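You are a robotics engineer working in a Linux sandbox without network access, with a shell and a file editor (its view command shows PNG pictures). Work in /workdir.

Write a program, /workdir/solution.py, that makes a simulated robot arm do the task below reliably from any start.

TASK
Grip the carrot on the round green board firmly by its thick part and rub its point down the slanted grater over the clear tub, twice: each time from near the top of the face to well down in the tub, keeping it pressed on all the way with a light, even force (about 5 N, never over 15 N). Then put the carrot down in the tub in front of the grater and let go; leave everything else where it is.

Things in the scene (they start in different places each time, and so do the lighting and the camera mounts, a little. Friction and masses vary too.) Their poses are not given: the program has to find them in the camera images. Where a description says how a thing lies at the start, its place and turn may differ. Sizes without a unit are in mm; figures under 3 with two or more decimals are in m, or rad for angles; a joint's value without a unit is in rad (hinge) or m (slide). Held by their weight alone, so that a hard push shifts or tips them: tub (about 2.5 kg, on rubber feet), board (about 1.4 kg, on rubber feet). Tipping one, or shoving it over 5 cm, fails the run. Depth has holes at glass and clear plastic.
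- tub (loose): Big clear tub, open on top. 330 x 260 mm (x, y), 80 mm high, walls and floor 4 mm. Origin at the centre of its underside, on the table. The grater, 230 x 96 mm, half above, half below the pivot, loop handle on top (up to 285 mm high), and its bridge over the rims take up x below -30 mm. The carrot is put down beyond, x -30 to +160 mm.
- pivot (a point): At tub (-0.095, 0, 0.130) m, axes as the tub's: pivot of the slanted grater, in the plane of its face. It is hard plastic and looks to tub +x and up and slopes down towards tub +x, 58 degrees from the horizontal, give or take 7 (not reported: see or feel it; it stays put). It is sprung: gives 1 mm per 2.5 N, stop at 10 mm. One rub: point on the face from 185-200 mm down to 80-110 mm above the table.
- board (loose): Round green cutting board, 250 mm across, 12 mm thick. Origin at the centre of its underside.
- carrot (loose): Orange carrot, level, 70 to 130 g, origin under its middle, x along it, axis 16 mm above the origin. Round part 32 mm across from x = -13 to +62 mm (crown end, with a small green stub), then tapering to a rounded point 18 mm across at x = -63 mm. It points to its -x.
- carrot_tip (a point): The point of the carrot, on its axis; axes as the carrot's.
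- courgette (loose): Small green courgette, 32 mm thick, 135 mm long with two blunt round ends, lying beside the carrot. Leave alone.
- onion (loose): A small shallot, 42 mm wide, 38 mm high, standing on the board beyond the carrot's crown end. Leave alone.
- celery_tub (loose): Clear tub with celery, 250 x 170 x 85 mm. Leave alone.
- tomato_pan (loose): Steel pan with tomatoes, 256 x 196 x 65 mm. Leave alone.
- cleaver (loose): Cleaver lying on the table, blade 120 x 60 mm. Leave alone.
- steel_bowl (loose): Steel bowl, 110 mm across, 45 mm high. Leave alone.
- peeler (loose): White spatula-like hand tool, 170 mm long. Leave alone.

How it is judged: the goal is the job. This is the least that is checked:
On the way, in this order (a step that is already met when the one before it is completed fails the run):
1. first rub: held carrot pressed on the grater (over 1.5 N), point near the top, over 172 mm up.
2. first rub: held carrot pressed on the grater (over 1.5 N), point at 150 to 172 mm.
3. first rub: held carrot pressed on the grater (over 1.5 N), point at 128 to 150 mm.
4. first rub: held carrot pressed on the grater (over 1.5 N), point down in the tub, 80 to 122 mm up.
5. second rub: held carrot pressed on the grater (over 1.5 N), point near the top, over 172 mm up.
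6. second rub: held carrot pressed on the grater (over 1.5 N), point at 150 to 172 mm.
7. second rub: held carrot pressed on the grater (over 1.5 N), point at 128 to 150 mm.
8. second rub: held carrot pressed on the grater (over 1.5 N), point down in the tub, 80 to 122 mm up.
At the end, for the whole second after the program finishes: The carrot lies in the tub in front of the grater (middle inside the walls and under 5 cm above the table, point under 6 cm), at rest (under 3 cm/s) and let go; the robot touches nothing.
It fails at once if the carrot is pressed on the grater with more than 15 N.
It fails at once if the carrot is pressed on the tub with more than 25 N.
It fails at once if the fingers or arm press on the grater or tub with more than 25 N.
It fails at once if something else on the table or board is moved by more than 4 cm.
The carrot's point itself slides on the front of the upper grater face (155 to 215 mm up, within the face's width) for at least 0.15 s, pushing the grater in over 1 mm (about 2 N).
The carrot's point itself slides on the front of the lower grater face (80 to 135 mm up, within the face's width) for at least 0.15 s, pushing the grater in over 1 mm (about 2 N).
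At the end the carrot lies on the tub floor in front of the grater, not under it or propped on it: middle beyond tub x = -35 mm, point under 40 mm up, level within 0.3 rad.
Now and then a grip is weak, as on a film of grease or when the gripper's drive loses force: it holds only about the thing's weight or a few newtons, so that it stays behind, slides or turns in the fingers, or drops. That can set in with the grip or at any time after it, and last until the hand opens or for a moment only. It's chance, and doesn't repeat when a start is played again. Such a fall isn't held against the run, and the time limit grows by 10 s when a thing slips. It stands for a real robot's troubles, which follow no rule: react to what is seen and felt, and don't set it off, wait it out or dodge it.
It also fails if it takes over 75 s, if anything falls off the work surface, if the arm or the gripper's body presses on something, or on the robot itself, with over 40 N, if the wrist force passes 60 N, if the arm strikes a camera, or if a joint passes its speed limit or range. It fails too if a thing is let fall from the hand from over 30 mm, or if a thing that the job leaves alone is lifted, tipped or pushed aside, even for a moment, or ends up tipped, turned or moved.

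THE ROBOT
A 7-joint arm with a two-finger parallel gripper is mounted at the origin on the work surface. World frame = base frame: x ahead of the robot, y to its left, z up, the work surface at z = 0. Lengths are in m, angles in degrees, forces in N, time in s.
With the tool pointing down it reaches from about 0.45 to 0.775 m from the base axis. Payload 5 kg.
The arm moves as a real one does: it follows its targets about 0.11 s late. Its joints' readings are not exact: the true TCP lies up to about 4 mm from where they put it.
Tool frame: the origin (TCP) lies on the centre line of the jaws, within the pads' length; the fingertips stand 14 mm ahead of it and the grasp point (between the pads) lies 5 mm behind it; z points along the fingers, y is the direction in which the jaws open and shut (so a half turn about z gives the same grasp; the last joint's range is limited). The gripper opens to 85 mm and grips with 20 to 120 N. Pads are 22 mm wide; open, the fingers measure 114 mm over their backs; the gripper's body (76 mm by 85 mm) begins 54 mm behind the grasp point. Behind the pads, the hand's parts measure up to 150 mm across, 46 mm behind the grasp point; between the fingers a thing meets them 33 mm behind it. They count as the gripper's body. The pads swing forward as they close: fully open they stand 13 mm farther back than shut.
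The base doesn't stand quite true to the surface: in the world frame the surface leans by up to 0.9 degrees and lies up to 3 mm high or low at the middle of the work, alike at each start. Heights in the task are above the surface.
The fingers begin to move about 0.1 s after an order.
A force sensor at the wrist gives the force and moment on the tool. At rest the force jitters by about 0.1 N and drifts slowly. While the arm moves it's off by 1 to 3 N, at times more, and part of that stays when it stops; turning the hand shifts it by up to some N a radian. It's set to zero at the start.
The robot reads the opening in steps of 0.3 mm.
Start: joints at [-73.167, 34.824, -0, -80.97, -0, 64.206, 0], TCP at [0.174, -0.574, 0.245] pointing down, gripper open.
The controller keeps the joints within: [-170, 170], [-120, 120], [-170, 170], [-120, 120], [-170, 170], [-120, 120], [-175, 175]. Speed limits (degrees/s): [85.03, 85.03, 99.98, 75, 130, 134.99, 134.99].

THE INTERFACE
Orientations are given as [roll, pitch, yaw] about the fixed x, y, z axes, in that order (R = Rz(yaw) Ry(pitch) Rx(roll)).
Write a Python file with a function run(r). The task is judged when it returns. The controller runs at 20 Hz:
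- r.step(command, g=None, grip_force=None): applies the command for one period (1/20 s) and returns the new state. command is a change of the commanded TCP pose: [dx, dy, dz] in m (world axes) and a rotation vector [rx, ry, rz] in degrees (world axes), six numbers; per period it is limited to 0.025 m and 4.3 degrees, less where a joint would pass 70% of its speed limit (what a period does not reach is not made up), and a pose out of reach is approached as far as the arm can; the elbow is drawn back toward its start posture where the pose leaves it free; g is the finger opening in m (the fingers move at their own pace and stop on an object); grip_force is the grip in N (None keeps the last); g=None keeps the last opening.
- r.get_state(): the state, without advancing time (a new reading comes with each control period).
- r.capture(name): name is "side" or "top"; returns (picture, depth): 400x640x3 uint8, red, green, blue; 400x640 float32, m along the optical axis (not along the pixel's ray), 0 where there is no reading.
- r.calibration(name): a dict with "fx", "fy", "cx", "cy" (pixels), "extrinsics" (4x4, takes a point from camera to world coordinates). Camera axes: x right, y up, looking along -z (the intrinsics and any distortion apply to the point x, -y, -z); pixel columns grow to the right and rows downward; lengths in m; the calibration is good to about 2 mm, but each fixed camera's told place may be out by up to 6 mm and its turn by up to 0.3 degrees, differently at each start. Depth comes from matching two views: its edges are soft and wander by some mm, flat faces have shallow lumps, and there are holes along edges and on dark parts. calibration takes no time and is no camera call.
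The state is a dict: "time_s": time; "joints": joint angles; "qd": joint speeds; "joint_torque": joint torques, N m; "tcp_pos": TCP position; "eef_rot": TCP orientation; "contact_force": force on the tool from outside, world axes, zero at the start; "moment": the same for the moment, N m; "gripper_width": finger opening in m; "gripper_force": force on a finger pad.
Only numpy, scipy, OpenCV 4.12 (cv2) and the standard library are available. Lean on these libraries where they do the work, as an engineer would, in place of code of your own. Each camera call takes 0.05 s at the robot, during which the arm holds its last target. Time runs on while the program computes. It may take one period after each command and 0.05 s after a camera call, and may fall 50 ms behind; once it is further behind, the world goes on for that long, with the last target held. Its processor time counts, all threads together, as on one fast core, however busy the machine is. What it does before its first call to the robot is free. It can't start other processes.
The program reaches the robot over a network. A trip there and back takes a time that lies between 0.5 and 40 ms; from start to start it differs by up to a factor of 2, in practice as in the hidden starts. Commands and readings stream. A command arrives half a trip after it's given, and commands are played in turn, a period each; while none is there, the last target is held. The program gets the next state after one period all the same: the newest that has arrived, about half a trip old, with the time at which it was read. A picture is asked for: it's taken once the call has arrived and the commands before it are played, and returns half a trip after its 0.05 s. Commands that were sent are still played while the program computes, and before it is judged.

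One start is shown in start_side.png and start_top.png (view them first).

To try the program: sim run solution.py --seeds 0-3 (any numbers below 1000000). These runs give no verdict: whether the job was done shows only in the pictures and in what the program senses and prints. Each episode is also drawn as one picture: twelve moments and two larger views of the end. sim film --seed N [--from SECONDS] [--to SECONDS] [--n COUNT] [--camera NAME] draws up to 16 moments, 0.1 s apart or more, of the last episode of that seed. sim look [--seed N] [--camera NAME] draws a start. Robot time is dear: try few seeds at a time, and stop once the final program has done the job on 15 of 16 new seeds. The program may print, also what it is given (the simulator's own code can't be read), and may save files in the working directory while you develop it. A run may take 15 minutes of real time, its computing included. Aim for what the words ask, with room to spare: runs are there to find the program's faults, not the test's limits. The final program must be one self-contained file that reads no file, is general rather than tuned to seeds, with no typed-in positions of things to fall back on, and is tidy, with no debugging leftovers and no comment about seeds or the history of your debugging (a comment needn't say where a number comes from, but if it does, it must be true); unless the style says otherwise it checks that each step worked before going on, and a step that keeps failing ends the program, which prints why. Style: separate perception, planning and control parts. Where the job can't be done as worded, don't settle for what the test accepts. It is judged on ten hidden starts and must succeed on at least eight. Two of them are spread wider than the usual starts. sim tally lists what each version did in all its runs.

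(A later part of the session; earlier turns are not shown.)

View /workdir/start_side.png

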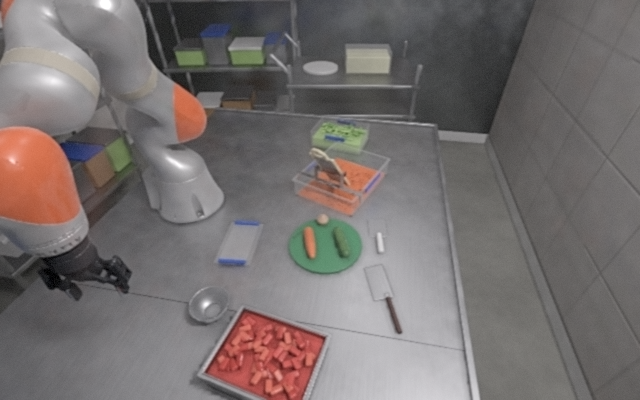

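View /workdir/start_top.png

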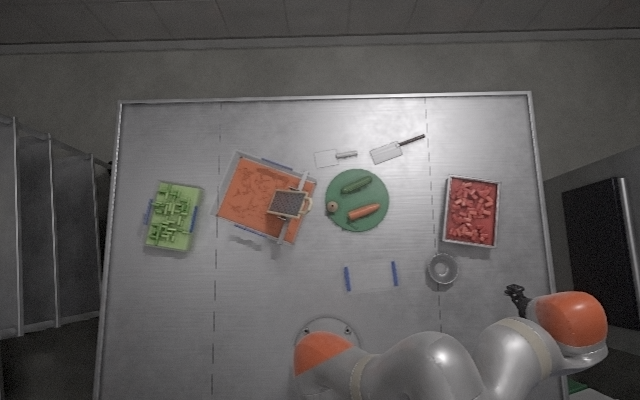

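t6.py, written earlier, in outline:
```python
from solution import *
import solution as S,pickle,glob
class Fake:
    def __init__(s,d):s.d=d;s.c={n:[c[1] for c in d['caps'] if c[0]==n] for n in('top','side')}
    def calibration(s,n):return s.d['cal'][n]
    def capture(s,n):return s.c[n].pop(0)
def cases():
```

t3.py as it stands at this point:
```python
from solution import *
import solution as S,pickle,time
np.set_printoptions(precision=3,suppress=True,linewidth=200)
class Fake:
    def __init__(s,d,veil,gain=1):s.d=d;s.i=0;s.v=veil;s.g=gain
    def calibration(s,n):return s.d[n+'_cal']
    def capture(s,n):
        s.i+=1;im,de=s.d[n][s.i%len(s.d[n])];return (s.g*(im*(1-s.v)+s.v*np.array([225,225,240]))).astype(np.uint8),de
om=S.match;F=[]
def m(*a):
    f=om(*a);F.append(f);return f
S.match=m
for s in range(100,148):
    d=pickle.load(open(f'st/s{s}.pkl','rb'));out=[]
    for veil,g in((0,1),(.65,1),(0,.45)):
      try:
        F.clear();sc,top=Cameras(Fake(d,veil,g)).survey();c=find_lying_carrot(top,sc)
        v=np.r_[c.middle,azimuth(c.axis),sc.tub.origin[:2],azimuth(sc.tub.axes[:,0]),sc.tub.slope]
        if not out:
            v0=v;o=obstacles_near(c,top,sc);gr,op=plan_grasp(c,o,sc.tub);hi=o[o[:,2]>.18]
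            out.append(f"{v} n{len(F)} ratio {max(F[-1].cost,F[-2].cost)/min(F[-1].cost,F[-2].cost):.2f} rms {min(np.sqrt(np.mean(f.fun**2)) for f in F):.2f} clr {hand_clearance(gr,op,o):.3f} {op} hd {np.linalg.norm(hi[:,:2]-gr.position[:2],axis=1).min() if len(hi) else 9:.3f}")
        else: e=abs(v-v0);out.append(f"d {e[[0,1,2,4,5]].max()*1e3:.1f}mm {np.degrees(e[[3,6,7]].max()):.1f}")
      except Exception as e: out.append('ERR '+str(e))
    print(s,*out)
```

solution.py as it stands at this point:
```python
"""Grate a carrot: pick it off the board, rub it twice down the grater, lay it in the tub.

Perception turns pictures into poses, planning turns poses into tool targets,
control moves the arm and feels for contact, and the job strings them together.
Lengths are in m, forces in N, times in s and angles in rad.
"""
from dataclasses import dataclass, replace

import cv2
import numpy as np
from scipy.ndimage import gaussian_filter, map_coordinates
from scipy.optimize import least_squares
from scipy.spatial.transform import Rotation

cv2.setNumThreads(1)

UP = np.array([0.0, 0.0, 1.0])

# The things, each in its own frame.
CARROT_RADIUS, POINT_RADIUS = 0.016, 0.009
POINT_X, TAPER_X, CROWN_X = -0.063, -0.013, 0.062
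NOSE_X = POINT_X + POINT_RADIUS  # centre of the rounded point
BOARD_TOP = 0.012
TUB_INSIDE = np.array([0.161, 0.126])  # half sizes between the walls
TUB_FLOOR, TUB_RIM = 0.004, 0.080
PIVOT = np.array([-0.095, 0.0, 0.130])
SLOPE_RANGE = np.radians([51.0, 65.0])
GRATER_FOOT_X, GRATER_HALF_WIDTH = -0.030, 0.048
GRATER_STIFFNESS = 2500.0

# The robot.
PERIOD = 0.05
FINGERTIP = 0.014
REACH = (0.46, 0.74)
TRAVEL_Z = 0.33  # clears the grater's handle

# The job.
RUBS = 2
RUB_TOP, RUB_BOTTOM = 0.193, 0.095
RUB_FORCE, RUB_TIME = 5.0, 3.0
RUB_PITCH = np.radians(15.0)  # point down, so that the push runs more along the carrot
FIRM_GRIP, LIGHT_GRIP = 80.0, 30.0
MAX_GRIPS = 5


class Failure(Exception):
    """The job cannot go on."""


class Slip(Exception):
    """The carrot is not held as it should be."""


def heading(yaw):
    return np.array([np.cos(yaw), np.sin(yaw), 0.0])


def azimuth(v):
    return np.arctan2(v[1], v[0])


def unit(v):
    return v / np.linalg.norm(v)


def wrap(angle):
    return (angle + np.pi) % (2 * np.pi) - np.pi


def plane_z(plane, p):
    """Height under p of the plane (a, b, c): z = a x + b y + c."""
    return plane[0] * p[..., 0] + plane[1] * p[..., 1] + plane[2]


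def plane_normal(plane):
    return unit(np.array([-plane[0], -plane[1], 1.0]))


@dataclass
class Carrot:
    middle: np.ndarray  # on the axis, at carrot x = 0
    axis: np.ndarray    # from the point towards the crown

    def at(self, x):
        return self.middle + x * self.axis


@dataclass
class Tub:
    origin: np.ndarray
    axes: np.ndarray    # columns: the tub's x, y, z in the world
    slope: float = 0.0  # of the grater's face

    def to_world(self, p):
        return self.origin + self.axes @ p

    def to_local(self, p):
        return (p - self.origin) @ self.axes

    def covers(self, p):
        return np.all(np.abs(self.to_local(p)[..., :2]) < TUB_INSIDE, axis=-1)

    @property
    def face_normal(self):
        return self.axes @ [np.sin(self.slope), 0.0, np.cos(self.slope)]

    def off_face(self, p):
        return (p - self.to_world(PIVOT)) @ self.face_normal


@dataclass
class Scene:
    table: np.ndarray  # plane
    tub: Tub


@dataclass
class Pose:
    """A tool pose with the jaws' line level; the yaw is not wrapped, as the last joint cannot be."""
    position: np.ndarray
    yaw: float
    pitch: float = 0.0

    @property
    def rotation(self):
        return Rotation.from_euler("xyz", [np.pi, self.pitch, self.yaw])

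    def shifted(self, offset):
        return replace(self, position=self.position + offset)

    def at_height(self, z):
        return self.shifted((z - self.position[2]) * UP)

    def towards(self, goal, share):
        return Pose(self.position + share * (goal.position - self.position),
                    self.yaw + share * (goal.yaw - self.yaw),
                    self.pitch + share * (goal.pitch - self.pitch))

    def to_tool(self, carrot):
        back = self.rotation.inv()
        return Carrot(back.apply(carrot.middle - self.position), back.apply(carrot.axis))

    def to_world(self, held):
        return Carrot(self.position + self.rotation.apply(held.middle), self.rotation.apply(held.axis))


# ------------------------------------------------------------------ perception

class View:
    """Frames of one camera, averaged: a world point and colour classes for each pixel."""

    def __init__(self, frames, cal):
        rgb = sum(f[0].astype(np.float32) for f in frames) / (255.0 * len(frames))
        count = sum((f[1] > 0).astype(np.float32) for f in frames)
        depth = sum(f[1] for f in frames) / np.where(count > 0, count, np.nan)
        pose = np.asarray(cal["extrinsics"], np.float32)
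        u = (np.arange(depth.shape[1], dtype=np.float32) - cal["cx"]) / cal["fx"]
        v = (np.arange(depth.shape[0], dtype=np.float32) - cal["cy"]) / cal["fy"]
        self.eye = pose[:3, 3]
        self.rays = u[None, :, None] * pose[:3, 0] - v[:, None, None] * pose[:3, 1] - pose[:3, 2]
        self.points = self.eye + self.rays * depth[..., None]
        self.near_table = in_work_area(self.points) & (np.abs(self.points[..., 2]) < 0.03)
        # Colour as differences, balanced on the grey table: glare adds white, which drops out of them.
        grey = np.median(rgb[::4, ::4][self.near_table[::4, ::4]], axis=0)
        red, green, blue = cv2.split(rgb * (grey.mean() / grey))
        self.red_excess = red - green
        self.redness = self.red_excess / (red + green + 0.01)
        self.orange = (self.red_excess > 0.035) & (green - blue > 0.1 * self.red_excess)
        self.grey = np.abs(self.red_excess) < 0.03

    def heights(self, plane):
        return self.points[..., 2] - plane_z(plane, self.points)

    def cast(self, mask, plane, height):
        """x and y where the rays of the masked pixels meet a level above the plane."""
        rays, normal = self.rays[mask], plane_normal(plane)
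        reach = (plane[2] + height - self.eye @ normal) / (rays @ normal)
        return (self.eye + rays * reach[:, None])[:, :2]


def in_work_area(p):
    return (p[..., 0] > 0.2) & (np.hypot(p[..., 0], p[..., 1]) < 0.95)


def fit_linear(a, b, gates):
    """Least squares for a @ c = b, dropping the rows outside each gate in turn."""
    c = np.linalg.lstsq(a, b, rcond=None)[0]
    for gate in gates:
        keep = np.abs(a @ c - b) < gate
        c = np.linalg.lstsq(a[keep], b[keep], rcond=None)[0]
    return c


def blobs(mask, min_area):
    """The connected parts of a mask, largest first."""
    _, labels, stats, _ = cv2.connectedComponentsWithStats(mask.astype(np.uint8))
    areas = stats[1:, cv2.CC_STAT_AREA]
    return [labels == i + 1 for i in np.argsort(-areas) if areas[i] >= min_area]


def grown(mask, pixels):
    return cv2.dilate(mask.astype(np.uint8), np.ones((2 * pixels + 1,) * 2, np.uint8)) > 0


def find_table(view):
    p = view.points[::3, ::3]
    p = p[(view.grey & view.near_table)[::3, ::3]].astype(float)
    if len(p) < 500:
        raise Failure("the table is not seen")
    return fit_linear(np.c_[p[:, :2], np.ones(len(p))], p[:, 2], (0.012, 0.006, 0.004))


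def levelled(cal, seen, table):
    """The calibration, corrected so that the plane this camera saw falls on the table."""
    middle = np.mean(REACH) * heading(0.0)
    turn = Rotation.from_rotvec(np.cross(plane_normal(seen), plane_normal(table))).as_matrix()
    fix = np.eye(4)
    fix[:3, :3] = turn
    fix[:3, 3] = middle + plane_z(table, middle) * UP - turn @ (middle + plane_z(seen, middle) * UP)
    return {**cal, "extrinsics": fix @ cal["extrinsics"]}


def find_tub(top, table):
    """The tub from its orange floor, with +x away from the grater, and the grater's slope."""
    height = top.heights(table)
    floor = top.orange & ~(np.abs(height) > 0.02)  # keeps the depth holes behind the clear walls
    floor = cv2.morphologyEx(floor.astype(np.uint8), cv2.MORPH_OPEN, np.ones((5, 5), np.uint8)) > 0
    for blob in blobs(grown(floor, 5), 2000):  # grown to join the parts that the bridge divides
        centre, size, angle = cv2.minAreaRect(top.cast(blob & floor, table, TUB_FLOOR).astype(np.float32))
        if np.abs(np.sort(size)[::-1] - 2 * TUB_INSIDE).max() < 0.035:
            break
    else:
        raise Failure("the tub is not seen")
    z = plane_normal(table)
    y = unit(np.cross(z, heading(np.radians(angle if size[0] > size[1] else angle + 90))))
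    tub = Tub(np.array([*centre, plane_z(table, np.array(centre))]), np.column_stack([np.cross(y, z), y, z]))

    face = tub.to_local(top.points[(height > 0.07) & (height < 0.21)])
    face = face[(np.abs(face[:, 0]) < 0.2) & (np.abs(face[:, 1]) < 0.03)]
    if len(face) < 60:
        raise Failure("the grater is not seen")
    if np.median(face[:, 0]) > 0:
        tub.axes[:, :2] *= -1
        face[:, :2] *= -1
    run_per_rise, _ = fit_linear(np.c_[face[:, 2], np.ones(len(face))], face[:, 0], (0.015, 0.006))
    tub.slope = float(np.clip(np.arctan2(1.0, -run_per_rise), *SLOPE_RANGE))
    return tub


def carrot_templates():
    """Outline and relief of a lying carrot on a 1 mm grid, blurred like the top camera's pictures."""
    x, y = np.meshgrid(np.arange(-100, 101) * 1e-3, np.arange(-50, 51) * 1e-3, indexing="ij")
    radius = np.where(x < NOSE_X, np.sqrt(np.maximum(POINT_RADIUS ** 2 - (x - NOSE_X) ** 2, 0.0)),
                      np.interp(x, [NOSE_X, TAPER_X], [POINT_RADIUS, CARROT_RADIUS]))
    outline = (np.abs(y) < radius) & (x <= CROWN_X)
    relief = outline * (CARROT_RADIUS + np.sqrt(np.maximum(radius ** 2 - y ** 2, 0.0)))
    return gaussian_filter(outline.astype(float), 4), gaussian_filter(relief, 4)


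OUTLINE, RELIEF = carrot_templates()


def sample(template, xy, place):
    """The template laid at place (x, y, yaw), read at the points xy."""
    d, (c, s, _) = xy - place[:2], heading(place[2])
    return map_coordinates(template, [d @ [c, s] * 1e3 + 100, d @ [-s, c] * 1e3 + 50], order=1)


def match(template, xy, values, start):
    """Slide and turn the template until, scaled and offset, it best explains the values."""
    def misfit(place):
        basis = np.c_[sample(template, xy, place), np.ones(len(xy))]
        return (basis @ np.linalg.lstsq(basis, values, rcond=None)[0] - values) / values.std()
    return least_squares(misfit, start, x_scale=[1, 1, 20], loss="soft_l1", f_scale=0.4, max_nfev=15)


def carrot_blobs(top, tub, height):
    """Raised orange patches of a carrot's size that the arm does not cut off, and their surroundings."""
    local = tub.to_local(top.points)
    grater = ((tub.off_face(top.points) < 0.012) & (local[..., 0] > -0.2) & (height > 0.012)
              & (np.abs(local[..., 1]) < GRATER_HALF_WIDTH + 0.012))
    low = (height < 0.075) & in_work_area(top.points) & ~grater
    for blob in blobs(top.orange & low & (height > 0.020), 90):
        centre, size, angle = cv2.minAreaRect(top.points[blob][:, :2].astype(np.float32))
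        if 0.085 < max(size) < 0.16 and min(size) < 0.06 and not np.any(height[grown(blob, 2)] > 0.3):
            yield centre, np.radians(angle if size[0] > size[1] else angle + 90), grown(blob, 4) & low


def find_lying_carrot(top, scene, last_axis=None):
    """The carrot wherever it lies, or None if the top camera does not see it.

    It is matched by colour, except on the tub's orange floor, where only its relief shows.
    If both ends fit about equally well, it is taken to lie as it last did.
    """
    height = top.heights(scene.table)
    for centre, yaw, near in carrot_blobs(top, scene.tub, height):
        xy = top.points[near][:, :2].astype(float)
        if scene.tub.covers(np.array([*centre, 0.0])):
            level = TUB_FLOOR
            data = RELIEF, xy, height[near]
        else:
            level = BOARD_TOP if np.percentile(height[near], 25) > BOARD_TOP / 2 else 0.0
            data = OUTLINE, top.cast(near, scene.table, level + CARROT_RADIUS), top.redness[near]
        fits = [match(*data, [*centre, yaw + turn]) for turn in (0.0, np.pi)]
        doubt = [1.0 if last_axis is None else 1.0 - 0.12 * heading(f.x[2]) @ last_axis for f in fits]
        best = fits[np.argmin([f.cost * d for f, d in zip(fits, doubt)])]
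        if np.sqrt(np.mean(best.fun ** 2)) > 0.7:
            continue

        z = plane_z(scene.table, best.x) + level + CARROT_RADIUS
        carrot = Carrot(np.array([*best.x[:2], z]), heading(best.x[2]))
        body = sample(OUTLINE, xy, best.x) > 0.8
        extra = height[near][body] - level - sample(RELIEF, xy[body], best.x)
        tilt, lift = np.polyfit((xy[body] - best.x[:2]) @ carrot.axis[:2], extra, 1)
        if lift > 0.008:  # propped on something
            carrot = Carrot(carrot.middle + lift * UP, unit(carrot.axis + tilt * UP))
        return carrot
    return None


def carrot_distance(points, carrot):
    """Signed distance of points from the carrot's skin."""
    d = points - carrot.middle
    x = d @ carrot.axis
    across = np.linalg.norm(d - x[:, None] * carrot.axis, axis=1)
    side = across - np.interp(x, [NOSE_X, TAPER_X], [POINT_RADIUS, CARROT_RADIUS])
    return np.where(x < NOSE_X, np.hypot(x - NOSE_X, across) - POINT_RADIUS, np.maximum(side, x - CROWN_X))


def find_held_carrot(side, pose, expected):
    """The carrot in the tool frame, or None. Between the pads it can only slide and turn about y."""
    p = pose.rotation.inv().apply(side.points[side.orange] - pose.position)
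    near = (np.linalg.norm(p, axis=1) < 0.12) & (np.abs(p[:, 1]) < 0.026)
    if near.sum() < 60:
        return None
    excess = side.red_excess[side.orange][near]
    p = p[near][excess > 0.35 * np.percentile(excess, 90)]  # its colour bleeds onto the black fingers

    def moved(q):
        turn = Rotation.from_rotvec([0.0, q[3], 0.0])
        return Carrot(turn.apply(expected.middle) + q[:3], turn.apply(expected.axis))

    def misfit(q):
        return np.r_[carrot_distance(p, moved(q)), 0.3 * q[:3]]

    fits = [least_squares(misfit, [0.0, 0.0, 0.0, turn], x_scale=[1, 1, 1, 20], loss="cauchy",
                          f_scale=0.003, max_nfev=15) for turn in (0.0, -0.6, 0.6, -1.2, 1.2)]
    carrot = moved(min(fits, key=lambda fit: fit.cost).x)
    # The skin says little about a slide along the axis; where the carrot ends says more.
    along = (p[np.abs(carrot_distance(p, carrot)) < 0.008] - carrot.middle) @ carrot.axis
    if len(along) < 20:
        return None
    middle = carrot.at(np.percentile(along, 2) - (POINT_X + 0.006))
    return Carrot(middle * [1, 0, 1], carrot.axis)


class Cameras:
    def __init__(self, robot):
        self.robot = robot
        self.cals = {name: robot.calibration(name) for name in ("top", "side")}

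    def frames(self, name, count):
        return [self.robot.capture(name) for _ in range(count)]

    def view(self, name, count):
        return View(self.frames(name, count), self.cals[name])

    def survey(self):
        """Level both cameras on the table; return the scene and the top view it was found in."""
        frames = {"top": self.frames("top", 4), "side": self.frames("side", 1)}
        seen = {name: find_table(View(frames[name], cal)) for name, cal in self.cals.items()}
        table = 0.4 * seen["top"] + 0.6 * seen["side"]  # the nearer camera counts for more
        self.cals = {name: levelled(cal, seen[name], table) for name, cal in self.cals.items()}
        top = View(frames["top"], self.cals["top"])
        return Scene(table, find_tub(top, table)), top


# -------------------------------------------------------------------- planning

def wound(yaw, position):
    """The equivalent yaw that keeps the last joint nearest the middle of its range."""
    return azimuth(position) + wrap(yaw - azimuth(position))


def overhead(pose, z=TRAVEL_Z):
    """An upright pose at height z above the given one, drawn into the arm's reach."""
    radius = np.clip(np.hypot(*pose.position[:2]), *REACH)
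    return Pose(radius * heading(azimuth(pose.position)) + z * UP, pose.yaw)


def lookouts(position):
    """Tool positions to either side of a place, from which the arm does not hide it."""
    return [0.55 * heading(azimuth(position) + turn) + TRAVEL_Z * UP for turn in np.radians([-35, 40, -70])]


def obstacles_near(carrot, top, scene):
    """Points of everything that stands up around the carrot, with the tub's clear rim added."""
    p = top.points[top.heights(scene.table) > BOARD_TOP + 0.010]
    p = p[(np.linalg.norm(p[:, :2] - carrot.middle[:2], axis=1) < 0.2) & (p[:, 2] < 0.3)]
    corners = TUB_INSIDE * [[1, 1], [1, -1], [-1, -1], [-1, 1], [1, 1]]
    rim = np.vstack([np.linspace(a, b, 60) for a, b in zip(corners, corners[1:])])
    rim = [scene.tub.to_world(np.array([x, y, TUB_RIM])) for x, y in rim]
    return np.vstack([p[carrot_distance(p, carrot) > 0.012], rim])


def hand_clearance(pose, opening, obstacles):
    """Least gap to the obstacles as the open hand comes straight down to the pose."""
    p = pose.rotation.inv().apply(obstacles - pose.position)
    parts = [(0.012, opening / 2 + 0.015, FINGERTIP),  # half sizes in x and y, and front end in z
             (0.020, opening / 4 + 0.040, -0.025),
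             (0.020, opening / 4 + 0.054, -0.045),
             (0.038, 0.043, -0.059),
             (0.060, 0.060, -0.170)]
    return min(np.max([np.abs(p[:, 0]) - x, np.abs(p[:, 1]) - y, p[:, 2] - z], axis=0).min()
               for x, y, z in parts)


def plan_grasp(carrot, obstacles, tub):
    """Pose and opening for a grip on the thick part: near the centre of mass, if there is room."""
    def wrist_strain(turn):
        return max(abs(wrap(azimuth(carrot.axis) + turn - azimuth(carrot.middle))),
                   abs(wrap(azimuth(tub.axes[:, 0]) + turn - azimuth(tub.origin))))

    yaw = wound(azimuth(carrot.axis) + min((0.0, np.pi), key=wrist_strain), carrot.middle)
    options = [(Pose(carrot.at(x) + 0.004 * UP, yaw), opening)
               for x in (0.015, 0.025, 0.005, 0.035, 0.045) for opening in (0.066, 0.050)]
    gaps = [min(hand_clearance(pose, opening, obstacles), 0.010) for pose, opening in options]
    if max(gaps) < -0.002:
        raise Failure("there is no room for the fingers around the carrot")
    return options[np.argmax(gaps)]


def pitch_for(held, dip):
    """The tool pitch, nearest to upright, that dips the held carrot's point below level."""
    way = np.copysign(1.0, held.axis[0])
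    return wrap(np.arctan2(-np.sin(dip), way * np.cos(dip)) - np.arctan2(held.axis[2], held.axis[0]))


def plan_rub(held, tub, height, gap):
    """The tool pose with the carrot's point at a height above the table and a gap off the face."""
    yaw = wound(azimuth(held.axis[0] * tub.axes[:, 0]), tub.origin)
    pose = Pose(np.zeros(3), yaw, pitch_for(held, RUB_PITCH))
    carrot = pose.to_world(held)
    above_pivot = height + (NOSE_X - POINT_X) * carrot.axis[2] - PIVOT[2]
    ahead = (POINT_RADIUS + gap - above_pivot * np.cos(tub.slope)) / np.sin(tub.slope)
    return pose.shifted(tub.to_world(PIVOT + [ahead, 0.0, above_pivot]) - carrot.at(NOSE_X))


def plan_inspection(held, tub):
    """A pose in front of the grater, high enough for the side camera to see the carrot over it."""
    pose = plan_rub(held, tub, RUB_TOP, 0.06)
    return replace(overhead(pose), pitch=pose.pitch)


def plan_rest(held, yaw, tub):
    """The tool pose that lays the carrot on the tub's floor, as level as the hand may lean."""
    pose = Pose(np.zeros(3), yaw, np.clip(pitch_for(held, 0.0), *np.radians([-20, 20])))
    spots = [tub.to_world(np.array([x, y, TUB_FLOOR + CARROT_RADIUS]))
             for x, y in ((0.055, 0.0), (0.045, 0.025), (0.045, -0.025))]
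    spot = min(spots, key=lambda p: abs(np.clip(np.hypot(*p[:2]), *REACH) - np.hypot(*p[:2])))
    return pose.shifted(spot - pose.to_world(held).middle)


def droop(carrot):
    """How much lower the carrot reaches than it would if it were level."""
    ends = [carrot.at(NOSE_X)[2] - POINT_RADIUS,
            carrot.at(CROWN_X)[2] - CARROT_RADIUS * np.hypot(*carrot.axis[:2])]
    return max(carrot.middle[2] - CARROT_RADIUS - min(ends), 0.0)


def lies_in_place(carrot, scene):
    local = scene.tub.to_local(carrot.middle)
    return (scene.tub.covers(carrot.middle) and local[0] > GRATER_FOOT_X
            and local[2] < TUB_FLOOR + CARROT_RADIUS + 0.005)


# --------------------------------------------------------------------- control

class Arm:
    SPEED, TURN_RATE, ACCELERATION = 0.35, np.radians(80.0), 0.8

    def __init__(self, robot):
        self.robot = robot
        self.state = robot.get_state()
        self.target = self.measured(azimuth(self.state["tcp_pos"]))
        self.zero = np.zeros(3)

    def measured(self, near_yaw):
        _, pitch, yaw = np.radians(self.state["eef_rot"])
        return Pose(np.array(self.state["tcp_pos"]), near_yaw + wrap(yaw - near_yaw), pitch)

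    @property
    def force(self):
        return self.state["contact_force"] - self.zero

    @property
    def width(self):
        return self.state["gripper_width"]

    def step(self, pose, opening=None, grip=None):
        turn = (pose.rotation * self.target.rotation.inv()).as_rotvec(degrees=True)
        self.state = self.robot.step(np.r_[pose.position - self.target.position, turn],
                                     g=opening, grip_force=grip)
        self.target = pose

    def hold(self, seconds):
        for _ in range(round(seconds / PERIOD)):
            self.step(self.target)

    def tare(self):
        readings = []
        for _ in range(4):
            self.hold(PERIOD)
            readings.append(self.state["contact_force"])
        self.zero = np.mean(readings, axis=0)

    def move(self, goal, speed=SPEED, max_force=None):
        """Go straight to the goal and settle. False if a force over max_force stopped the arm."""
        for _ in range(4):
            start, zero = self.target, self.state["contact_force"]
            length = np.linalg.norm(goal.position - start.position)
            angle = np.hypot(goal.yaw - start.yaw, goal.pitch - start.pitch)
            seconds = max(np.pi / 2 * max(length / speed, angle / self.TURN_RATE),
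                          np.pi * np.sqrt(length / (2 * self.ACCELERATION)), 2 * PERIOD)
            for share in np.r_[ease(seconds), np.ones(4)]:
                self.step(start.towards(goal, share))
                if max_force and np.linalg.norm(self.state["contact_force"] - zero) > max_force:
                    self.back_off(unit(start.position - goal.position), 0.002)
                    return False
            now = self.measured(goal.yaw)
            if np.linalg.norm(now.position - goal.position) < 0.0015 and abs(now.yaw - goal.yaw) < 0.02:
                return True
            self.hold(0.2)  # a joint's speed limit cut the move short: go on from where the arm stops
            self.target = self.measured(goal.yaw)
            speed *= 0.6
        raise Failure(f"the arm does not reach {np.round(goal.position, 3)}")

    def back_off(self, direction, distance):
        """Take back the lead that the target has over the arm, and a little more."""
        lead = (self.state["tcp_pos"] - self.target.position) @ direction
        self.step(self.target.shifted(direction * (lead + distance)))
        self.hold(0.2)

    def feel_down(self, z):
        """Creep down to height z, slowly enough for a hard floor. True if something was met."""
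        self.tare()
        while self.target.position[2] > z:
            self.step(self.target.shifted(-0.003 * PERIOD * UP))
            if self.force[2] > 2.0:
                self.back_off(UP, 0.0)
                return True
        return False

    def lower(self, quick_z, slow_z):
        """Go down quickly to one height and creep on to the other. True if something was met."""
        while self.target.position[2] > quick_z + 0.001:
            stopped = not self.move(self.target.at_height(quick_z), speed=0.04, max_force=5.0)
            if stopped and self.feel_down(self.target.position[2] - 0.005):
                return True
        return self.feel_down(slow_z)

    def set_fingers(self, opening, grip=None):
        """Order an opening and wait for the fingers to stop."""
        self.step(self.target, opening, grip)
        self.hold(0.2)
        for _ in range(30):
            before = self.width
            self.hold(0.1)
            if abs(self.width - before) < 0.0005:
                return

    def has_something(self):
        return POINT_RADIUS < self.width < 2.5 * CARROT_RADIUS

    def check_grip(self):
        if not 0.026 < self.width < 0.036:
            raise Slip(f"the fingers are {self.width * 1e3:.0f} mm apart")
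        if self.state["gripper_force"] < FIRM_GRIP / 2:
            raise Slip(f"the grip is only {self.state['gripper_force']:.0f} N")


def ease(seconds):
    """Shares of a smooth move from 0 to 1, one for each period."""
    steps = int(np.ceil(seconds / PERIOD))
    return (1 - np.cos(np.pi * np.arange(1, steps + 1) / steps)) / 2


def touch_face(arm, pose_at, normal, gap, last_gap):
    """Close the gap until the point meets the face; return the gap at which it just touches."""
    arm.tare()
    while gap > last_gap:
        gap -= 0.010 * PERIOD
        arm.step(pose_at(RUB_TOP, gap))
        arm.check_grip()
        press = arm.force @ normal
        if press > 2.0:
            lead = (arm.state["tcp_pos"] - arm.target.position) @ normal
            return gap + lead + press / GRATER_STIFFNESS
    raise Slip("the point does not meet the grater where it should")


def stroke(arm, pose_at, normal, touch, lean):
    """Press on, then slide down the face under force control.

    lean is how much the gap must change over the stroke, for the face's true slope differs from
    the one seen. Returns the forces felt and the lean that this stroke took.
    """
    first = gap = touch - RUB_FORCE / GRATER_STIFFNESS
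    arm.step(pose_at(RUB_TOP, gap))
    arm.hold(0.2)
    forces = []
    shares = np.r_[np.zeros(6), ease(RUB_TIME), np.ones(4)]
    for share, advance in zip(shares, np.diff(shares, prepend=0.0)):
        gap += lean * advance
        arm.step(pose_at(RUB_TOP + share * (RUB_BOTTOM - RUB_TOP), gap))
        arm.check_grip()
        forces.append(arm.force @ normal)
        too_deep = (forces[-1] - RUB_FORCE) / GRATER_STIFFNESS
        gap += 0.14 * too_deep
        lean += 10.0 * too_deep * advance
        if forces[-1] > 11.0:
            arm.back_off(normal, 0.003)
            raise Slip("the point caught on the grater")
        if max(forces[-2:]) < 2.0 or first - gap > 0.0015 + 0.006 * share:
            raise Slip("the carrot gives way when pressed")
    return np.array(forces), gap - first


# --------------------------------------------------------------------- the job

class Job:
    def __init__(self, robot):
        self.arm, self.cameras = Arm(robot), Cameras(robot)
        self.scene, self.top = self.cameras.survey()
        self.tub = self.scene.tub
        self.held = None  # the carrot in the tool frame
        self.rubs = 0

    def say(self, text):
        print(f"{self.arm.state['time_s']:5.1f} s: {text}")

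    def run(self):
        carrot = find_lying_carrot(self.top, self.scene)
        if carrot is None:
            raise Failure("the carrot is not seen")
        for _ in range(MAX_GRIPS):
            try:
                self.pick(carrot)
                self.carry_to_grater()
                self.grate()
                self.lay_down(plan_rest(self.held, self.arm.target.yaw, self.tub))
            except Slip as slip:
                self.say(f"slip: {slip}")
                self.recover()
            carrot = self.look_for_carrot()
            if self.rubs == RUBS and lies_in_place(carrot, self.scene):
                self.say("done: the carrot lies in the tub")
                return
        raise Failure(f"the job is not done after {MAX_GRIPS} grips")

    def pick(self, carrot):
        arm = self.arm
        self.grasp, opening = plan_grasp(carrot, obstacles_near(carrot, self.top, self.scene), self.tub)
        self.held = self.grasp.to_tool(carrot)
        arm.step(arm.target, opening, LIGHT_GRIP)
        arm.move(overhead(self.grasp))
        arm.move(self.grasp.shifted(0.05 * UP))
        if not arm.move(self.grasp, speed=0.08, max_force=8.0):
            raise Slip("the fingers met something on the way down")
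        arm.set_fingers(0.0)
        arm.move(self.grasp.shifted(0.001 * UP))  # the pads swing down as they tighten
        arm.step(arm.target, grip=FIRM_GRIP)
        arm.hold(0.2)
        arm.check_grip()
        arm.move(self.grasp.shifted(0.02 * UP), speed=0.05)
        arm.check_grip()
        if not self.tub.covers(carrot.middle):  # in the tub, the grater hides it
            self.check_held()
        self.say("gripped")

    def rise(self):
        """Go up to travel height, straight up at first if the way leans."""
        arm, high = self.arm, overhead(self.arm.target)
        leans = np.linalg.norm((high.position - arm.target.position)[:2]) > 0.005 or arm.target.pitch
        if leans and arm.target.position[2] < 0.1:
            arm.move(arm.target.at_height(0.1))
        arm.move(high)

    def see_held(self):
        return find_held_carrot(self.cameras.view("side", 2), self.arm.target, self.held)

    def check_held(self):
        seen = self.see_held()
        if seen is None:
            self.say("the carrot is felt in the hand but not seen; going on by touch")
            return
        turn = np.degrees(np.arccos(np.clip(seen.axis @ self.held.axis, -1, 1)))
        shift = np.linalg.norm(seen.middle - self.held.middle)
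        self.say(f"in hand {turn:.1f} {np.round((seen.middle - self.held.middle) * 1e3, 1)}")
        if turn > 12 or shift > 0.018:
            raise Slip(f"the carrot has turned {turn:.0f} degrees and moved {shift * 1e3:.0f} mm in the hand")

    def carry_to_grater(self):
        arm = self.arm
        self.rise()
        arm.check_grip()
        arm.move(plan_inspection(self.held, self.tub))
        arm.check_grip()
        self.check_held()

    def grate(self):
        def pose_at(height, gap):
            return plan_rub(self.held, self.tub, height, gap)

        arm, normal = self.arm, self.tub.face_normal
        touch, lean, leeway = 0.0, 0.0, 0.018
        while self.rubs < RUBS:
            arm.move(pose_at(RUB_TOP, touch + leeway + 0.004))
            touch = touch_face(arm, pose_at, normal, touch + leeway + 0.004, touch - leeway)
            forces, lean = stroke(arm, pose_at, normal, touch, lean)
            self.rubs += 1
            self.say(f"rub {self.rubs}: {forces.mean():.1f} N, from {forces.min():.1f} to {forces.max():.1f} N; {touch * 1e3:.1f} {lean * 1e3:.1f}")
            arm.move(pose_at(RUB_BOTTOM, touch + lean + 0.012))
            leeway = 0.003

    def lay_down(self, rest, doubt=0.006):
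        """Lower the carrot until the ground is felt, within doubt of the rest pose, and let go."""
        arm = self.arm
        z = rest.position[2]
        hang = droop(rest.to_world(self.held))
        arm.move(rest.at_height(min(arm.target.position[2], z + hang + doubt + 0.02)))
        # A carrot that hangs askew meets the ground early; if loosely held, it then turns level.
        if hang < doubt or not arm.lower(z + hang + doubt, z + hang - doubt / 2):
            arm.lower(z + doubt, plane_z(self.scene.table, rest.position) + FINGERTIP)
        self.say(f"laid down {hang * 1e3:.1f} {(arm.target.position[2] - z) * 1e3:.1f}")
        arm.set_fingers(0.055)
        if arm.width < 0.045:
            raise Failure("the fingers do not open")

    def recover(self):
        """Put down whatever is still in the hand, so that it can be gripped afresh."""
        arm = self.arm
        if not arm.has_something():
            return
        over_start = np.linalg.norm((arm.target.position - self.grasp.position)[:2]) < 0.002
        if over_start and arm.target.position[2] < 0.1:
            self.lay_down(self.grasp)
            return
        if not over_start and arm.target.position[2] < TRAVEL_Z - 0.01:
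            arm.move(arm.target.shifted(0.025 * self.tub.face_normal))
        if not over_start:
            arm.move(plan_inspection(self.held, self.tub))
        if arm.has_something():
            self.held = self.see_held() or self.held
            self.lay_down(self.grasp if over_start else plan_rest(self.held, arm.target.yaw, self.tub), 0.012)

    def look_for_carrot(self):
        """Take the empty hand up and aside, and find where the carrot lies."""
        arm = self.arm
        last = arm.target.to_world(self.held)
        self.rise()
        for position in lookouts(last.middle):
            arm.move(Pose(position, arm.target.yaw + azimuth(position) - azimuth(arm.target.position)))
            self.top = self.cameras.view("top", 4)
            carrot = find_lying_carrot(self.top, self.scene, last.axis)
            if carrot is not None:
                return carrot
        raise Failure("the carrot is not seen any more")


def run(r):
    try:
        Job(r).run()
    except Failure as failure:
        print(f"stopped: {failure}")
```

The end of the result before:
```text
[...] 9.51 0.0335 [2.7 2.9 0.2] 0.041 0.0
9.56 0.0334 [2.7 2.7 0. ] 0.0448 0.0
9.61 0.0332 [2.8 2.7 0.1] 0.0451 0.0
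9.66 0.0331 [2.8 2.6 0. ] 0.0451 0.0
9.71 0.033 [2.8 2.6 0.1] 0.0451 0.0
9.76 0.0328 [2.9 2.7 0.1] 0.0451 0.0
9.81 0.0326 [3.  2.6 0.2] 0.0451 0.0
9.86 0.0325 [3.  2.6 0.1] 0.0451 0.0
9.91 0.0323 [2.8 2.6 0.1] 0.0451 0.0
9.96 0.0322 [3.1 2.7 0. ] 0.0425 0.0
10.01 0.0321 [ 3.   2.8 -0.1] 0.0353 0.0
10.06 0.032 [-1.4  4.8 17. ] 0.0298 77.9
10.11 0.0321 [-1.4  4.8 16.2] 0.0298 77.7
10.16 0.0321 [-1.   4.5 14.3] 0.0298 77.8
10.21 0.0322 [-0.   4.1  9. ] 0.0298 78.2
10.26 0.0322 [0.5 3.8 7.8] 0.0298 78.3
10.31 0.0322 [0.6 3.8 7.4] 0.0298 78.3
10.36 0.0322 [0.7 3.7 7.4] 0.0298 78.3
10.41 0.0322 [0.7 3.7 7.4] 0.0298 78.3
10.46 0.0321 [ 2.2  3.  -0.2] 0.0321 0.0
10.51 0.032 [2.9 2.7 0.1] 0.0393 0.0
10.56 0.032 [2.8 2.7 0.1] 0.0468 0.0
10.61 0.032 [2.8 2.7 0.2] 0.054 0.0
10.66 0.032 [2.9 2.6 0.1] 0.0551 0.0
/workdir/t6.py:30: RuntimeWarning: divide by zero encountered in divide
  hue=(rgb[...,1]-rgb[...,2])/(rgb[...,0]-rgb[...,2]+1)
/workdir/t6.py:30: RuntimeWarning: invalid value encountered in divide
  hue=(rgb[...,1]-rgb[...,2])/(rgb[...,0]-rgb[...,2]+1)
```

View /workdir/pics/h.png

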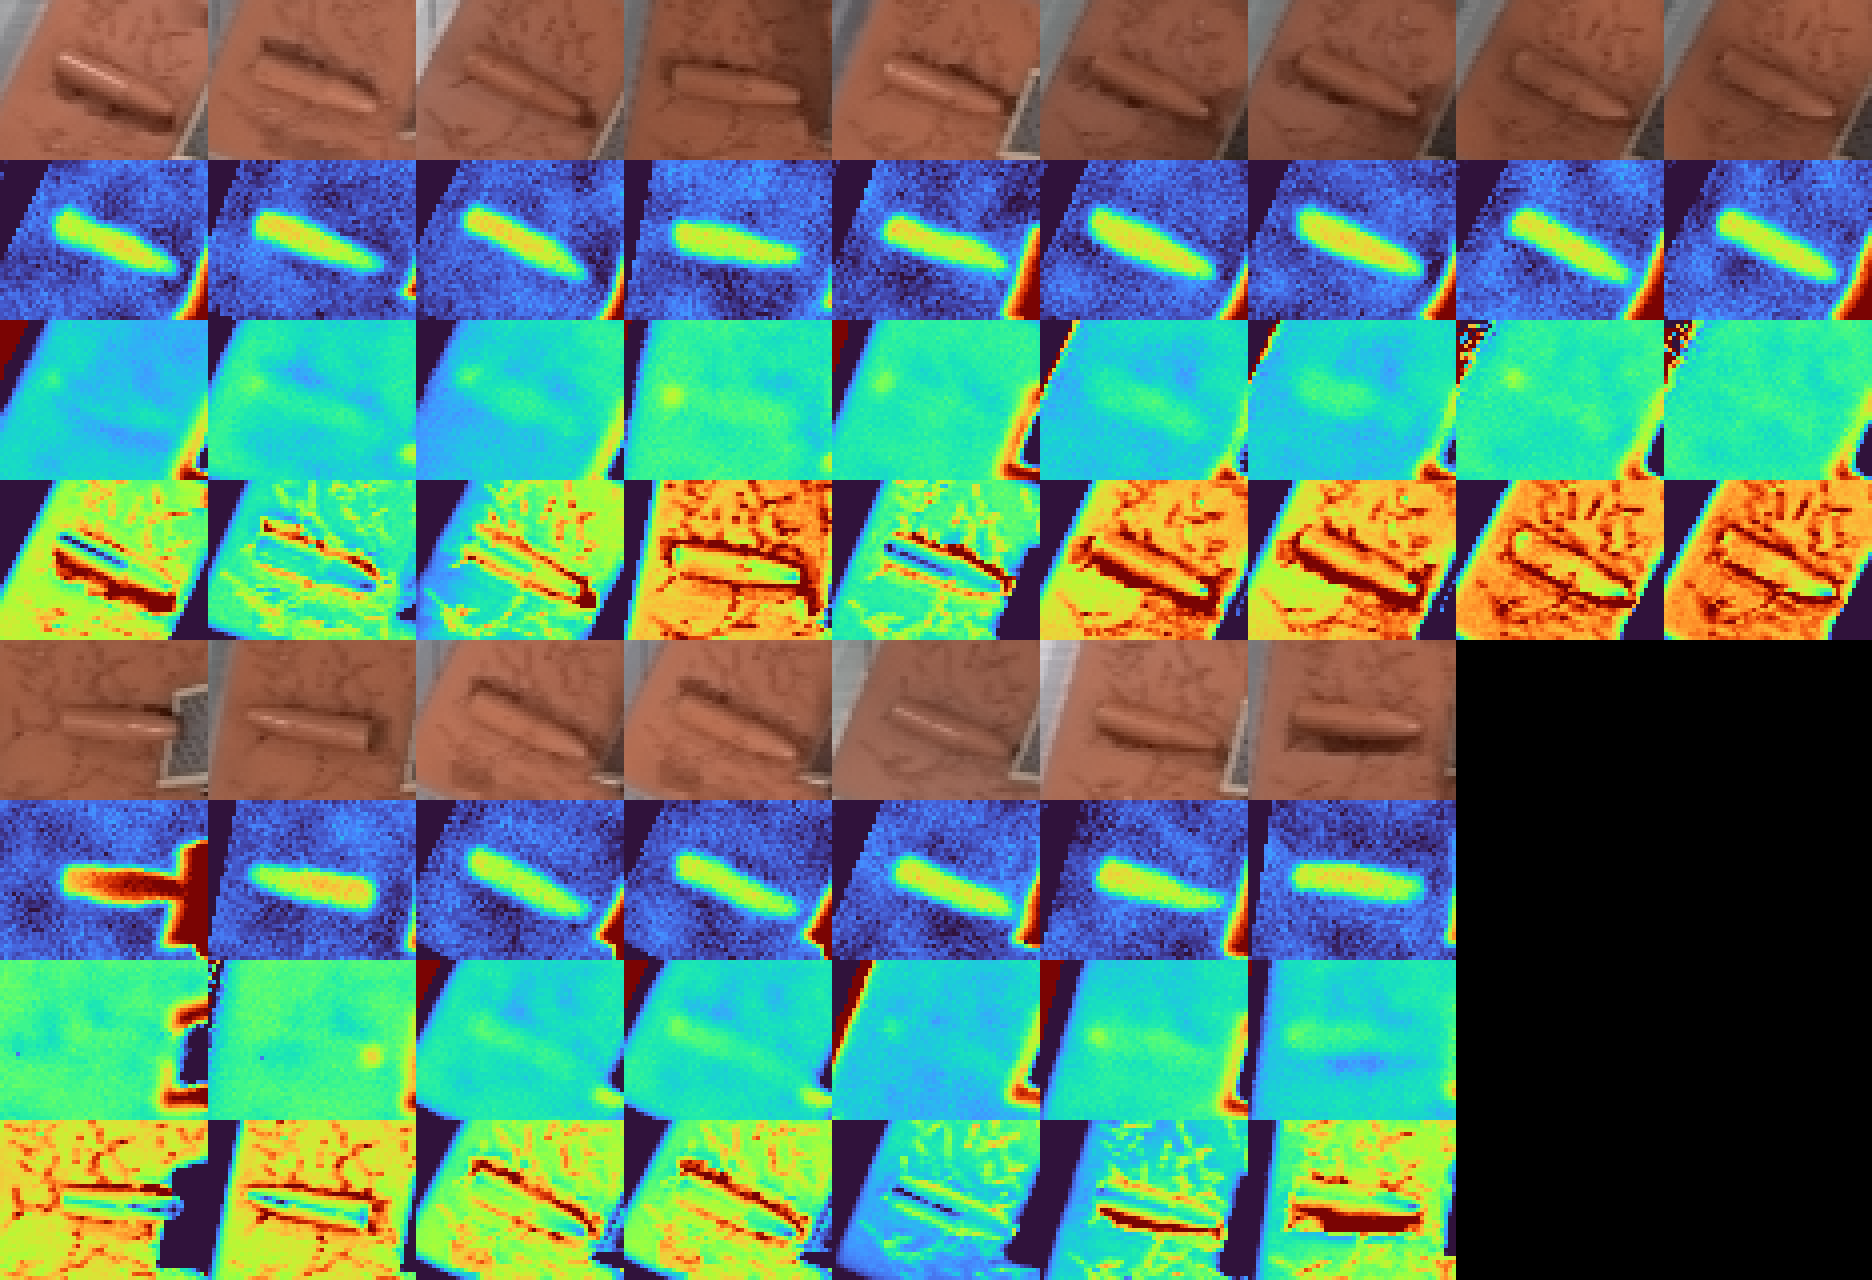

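```bash
cd /workdir; python3 - <<'E'
s=open('solution.py').read()
def rep(a,b):
    global s
    assert s.count(a)==1,a
    s=s.replace(a,b)
def cut(a,b,new=''):
    global s
    i=s.index(a);j=s.index(b,i);s=s[:i]+new+s[j:]
cut('def sample(','def carrot_distance(','''@dataclass
class Patch:
    """A raised orange patch in the top view that may be the carrot."""
    centre: np.ndarray
    yaw: float           # of its long side, either way round
    shortening: float    # under 1 if it slopes
    pixels: np.ndarray   # with a margin around it

    def lay_over(self, xy, place):
        """For a carrot at place (x, y, yaw): distance along it, outline and relief at the points xy."""
        d, (c, s, _) = xy - place[:2], heading(place[2])
        along = d @ [c, s]
        grid = [along / self.shortening * 1e3 + 100, d @ [-s, c] * 1e3 + 50]
        return along, map_coordinates(OUTLINE, grid, order=1), map_coordinates(RELIEF, grid, order=1)


def carrot_patches(top, tub, height):
    """The patches of a carrot's size that the arm does not cut off."""
    local = tub.to_local(top.points)
    grater = ((tub.off_face(top.points) < 0.012) & (local[..., 0] > -0.2) & (height > 0.012)
              & (np.abs(local[..., 1]) < GRATER_HALF_WIDTH + 0.012))
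    low = (height < 0.13) & in_work_area(top.points) & ~grater
    for blob in blobs(top.orange & low & (height > 0.020), 90):
        xy = top.points[blob][:, :2]
        centre, size, angle = cv2.minAreaRect(xy.astype(np.float32))
        yaw = np.radians(angle if size[0] > size[1] else angle + 90)
        shortening = 1 / np.hypot(1, np.polyfit(xy @ heading(yaw)[:2], height[blob], 1)[0])
        if (0.085 < max(size) / shortening < 0.17 and min(size) < 0.06
                and not np.any(height[grown(blob, 2)] > 0.3)):
            yield Patch(np.array(centre), yaw, shortening, grown(blob, 4) & low)


def explain(values, *terms):
    """Fit the values with the terms and a constant: the terms' weights and what is left over."""
    basis = np.column_stack([*terms, np.ones(len(values))])
    weights = np.linalg.lstsq(basis, values, rcond=None)[0]
    return weights[:-1], basis @ weights - values


def match_carrot(patch, top, scene, last_axis):
    """The carrot that the patch shows, or None if it is something else.

    It is matched by colour, except on the tub's orange floor, where only its relief shows.
    If both ends fit about equally well, it is taken to lie as it last did.
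    """
    points = top.points[patch.pixels].astype(float)
    height = points[:, 2] - plane_z(scene.table, points)
    in_tub = scene.tub.covers(np.array([*patch.centre, 0.0]))
    level = TUB_FLOOR if in_tub else BOARD_TOP if np.percentile(height, 25) > BOARD_TOP / 2 else 0.0
    redness = top.redness[patch.pixels]
    at_axis_height = top.cast(patch.pixels, scene.table, level + CARROT_RADIUS)

    def by_relief(place):
        along, outline, relief = patch.lay_over(points[:, :2], place)
        return explain(height - relief, outline, outline * along)

    def misfit(place):
        if in_tub:
            return by_relief(place)[1] / height.std()
        return explain(redness, patch.lay_over(at_axis_height, place)[1])[1] / redness.std()

    fits = [least_squares(misfit, [*patch.centre, patch.yaw + turn], x_scale=[1, 1, 20],
                          loss="soft_l1", f_scale=0.4, max_nfev=15) for turn in (0.0, np.pi)]
    best = min(fits, key=lambda fit: fit.cost * (1.0 - 0.12 * heading(fit.x[2]) @ last_axis))
    if np.sqrt(np.mean(best.fun ** 2)) > 0.6:
        return None
    middle = np.array([*best.x[:2], plane_z(scene.table, best.x) + level + CARROT_RADIUS])
    lift, tilt = by_relief(best.x)[0]
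    if lift > 0.008:  # propped on something
        return Carrot(middle + lift * UP, unit(heading(best.x[2]) + tilt * UP))
    return Carrot(middle, heading(best.x[2]))


def find_lying_carrot(top, scene, last_axis=(0.0, 0.0, 0.0)):
    """The carrot wherever it lies, or None if the top camera does not see it."""
    patches = carrot_patches(top, scene.tub, top.heights(scene.table))
    return next(filter(None, (match_carrot(patch, top, scene, last_axis) for patch in patches)), None)


''')
rep('''    yaw = wound(azimuth(carrot.axis) + min((0.0, np.pi), key=wrist_strain), carrot.middle)
    options = [(Pose(carrot.at(x) + 0.004 * UP, yaw), opening)
''','''    turn = min((0.0, np.pi), key=wrist_strain)
    square = Pose(np.zeros(3), wound(azimuth(carrot.axis) + turn, carrot.middle),
                  -np.arcsin(carrot.axis[2]) * np.cos(turn))
    options = [(square.shifted(carrot.at(x)).backed(0.004), opening)
''')
rep('''    def at_height(self, z):''','''    def backed(self, distance):
        return self.shifted(self.rotation.apply([0.0, 0.0, -distance]))

    def at_height(self, z):''')
rep("as the open hand comes straight down to the pose","as the open hand comes to the pose along its fingers")
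cut('    def pick(','    def rise(','''    def pick(self, carrot):
        arm = self.arm
        self.grasp, opening = plan_grasp(carrot, obstacles_near(carrot, self.top, self.scene), self.tub)
        self.held = self.grasp.to_tool(carrot)
        arm.step(arm.target, opening)
        arm.move(overhead(self.grasp.backed(0.05)))
        arm.move(self.grasp.backed(0.05))
        if not arm.move(self.grasp, speed=0.08, max_force=8.0):
            raise Slip("the fingers met something on the way down")
        if not self.close_firmly():
            self.say("the grip is weak; gripping again")
            arm.set_fingers(opening)
            arm.move(self.grasp)
            self.close_firmly()
        arm.check_grip()
        arm.move(self.grasp.shifted(0.02 * UP), speed=0.05)
        arm.check_grip()
        if not self.tub.covers(carrot.middle):  # in the tub, the grater hides it
            self.check_held()
        self.say("gripped")

    def close_firmly(self):
        """Close lightly, and ease the carrot off the ground before tightening: the pads swing down."""
        arm = self.arm
        arm.set_fingers(0.0, LIGHT_GRIP)
        arm.move(self.grasp.shifted(0.001 * UP))
        arm.step(arm.target, grip=FIRM_GRIP)
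        arm.hold(0.25)
        return arm.grip_is_firm()

''')
rep('''        if self.state["gripper_force"] < FIRM_GRIP / 2:
''','''        if not self.grip_is_firm():
''')
rep('''    def check_grip(self):''','''    def grip_is_firm(self):
        return self.state["gripper_force"] > 0.75 * FIRM_GRIP

    def check_grip(self):''')
cut('        # A carrot that hangs askew','        self.say(f"laid','''        arm.lower(z + doubt, plane_z(self.scene.table, rest.position) + FINGERTIP)
''')
rep("speed=0.04, max_force=5.0","speed=0.03, max_force=4.0")
rep("if self.force[2] > 2.0:","if self.force[2] > 1.3:")
rep("self.tub), 0.012)","self.tub), 0.010)")
open('solution.py','w').write(s)
E
cat > t7.py <<'E'
from t6 import *
for f,sc,top,top0,rgb in cases():
    c=find_lying_carrot(top,sc)
    print(f,None if c is None else (sc.tub.to_local(c.middle),c.axis@sc.tub.axes,lies_in_place(c,sc)))
E
python3 t7.py; sed -i '/^om=S.match/,/^S.match=m/d; s/F.clear();//; s/ n{len(F)} ratio.*clr/ clr/' t3.py; python3 t3.py | awk '{print $1,$5,$6,$(NF-7),$(NF-4),$(NF-3),$(NF-1),$NF}' | column -c 200; python3 t3.py | grep -c ERR
```

```text
data/L3019739.pkl (array([-0.389, -0.116,  0.028]), array([0.959, 0.282, 0.005]), np.False_)
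data/L3019739.pkl (array([0.059, 0.001, 0.02 ]), array([1.   , 0.017, 0.005]), np.True_)
data/L3127395.pkl (array([0.051, 0.025, 0.02 ]), array([ 1.   , -0.022,  0.006]), np.True_)
data/L3134856.pkl (array([-0.358, -0.065,  0.028]), array([0.806, 0.592, 0.   ]), np.False_)
data/L3134856.pkl (array([-0.36 , -0.063,  0.028]), array([0.804, 0.595, 0.   ]), np.False_)
data/L3134856.pkl (array([-0.361, -0.062,  0.028]), array([0.8, 0.6, 0. ]), np.False_)
data/L3134856.pkl (array([-0.363, -0.06 ,  0.028]), array([0.795, 0.607, 0.   ]), np.False_)
data/L3134856.pkl (array([-0.364, -0.058,  0.028]), array([0.792, 0.611, 0.   ]), np.False_)
data/L3149152.pkl (array([ 0.057, -0.001,  0.02 ]), array([ 1.   , -0.021,  0.002]), np.True_)
data/L3171372.pkl (array([-0.507, -0.077,  0.028]), array([ 0.997, -0.072,  0.007]), np.False_)
data/L3171372.pkl (array([0.055, 0.002, 0.02 ]), array([ 0.999, -0.035,  0.007]), np.True_)
data/L3209992.pkl (array([ 0.055, -0.002,  0.02 ]), array([0.999, 0.038, 0.004]), np.True_)
data/L3254179.pkl (array([0.06 , 0.004, 0.02 ]), array([ 1.   , -0.008,  0.004]), np.True_)
data/L3254179.pkl (array([0.056, 0.004, 0.02 ]), array([1.   , 0.017, 0.004]), np.True_)
data/L3285176.pkl (array([0.054, 0.008, 0.02 ]), array([ 1.   , -0.029,  0.005]), np.True_)
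data/L3285176.pkl (array([0.056, 0.009, 0.02 ]), array([1.   , 0.006, 0.005]), np.True_)
data/L3318679.pkl (array([ 0.008, -0.004,  0.039]), array([ 0.948,  0.031, -0.315]), np.False_)
data/L3318679.pkl (array([ 0.065, -0.002,  0.02 ]), array([-0.999,  0.032, -0.004]), np.True_)
data/L3338333.pkl (array([0.049, 0.027, 0.02 ]), array([ 0.999, -0.035,  0.005]), np.True_)
data/L3338333.pkl (array([0.046, 0.028, 0.02 ]), array([1.   , 0.002, 0.005]), np.True_)
data/L3412344.pkl (array([-0.515, -0.082,  0.028]), array([0.789, 0.615, 0.003]), np.False_)
data/L3412344.pkl (array([0.051, 0.021, 0.02 ]), array([ 1.   , -0.009,  0.005]), np.True_)
data/L3438896.pkl (array([0.056, 0.   , 0.02 ]), array([ 1.   , -0.022,  0.009]), np.True_)
data/L3463325.pkl (array([-0.486,  0.048,  0.028]), array([ 0.998, -0.06 ,  0.006]), np.False_)
data/L3463325.pkl (array([0.058, 0.002, 0.02 ]), array([ 0.999, -0.037,  0.006]), np.True_)
data/L3468374.pkl (array([-0.196,  0.189,  0.016]), array([-0.569, -0.822, -0.002]), np.False_)
0
bash: column: command not found
```

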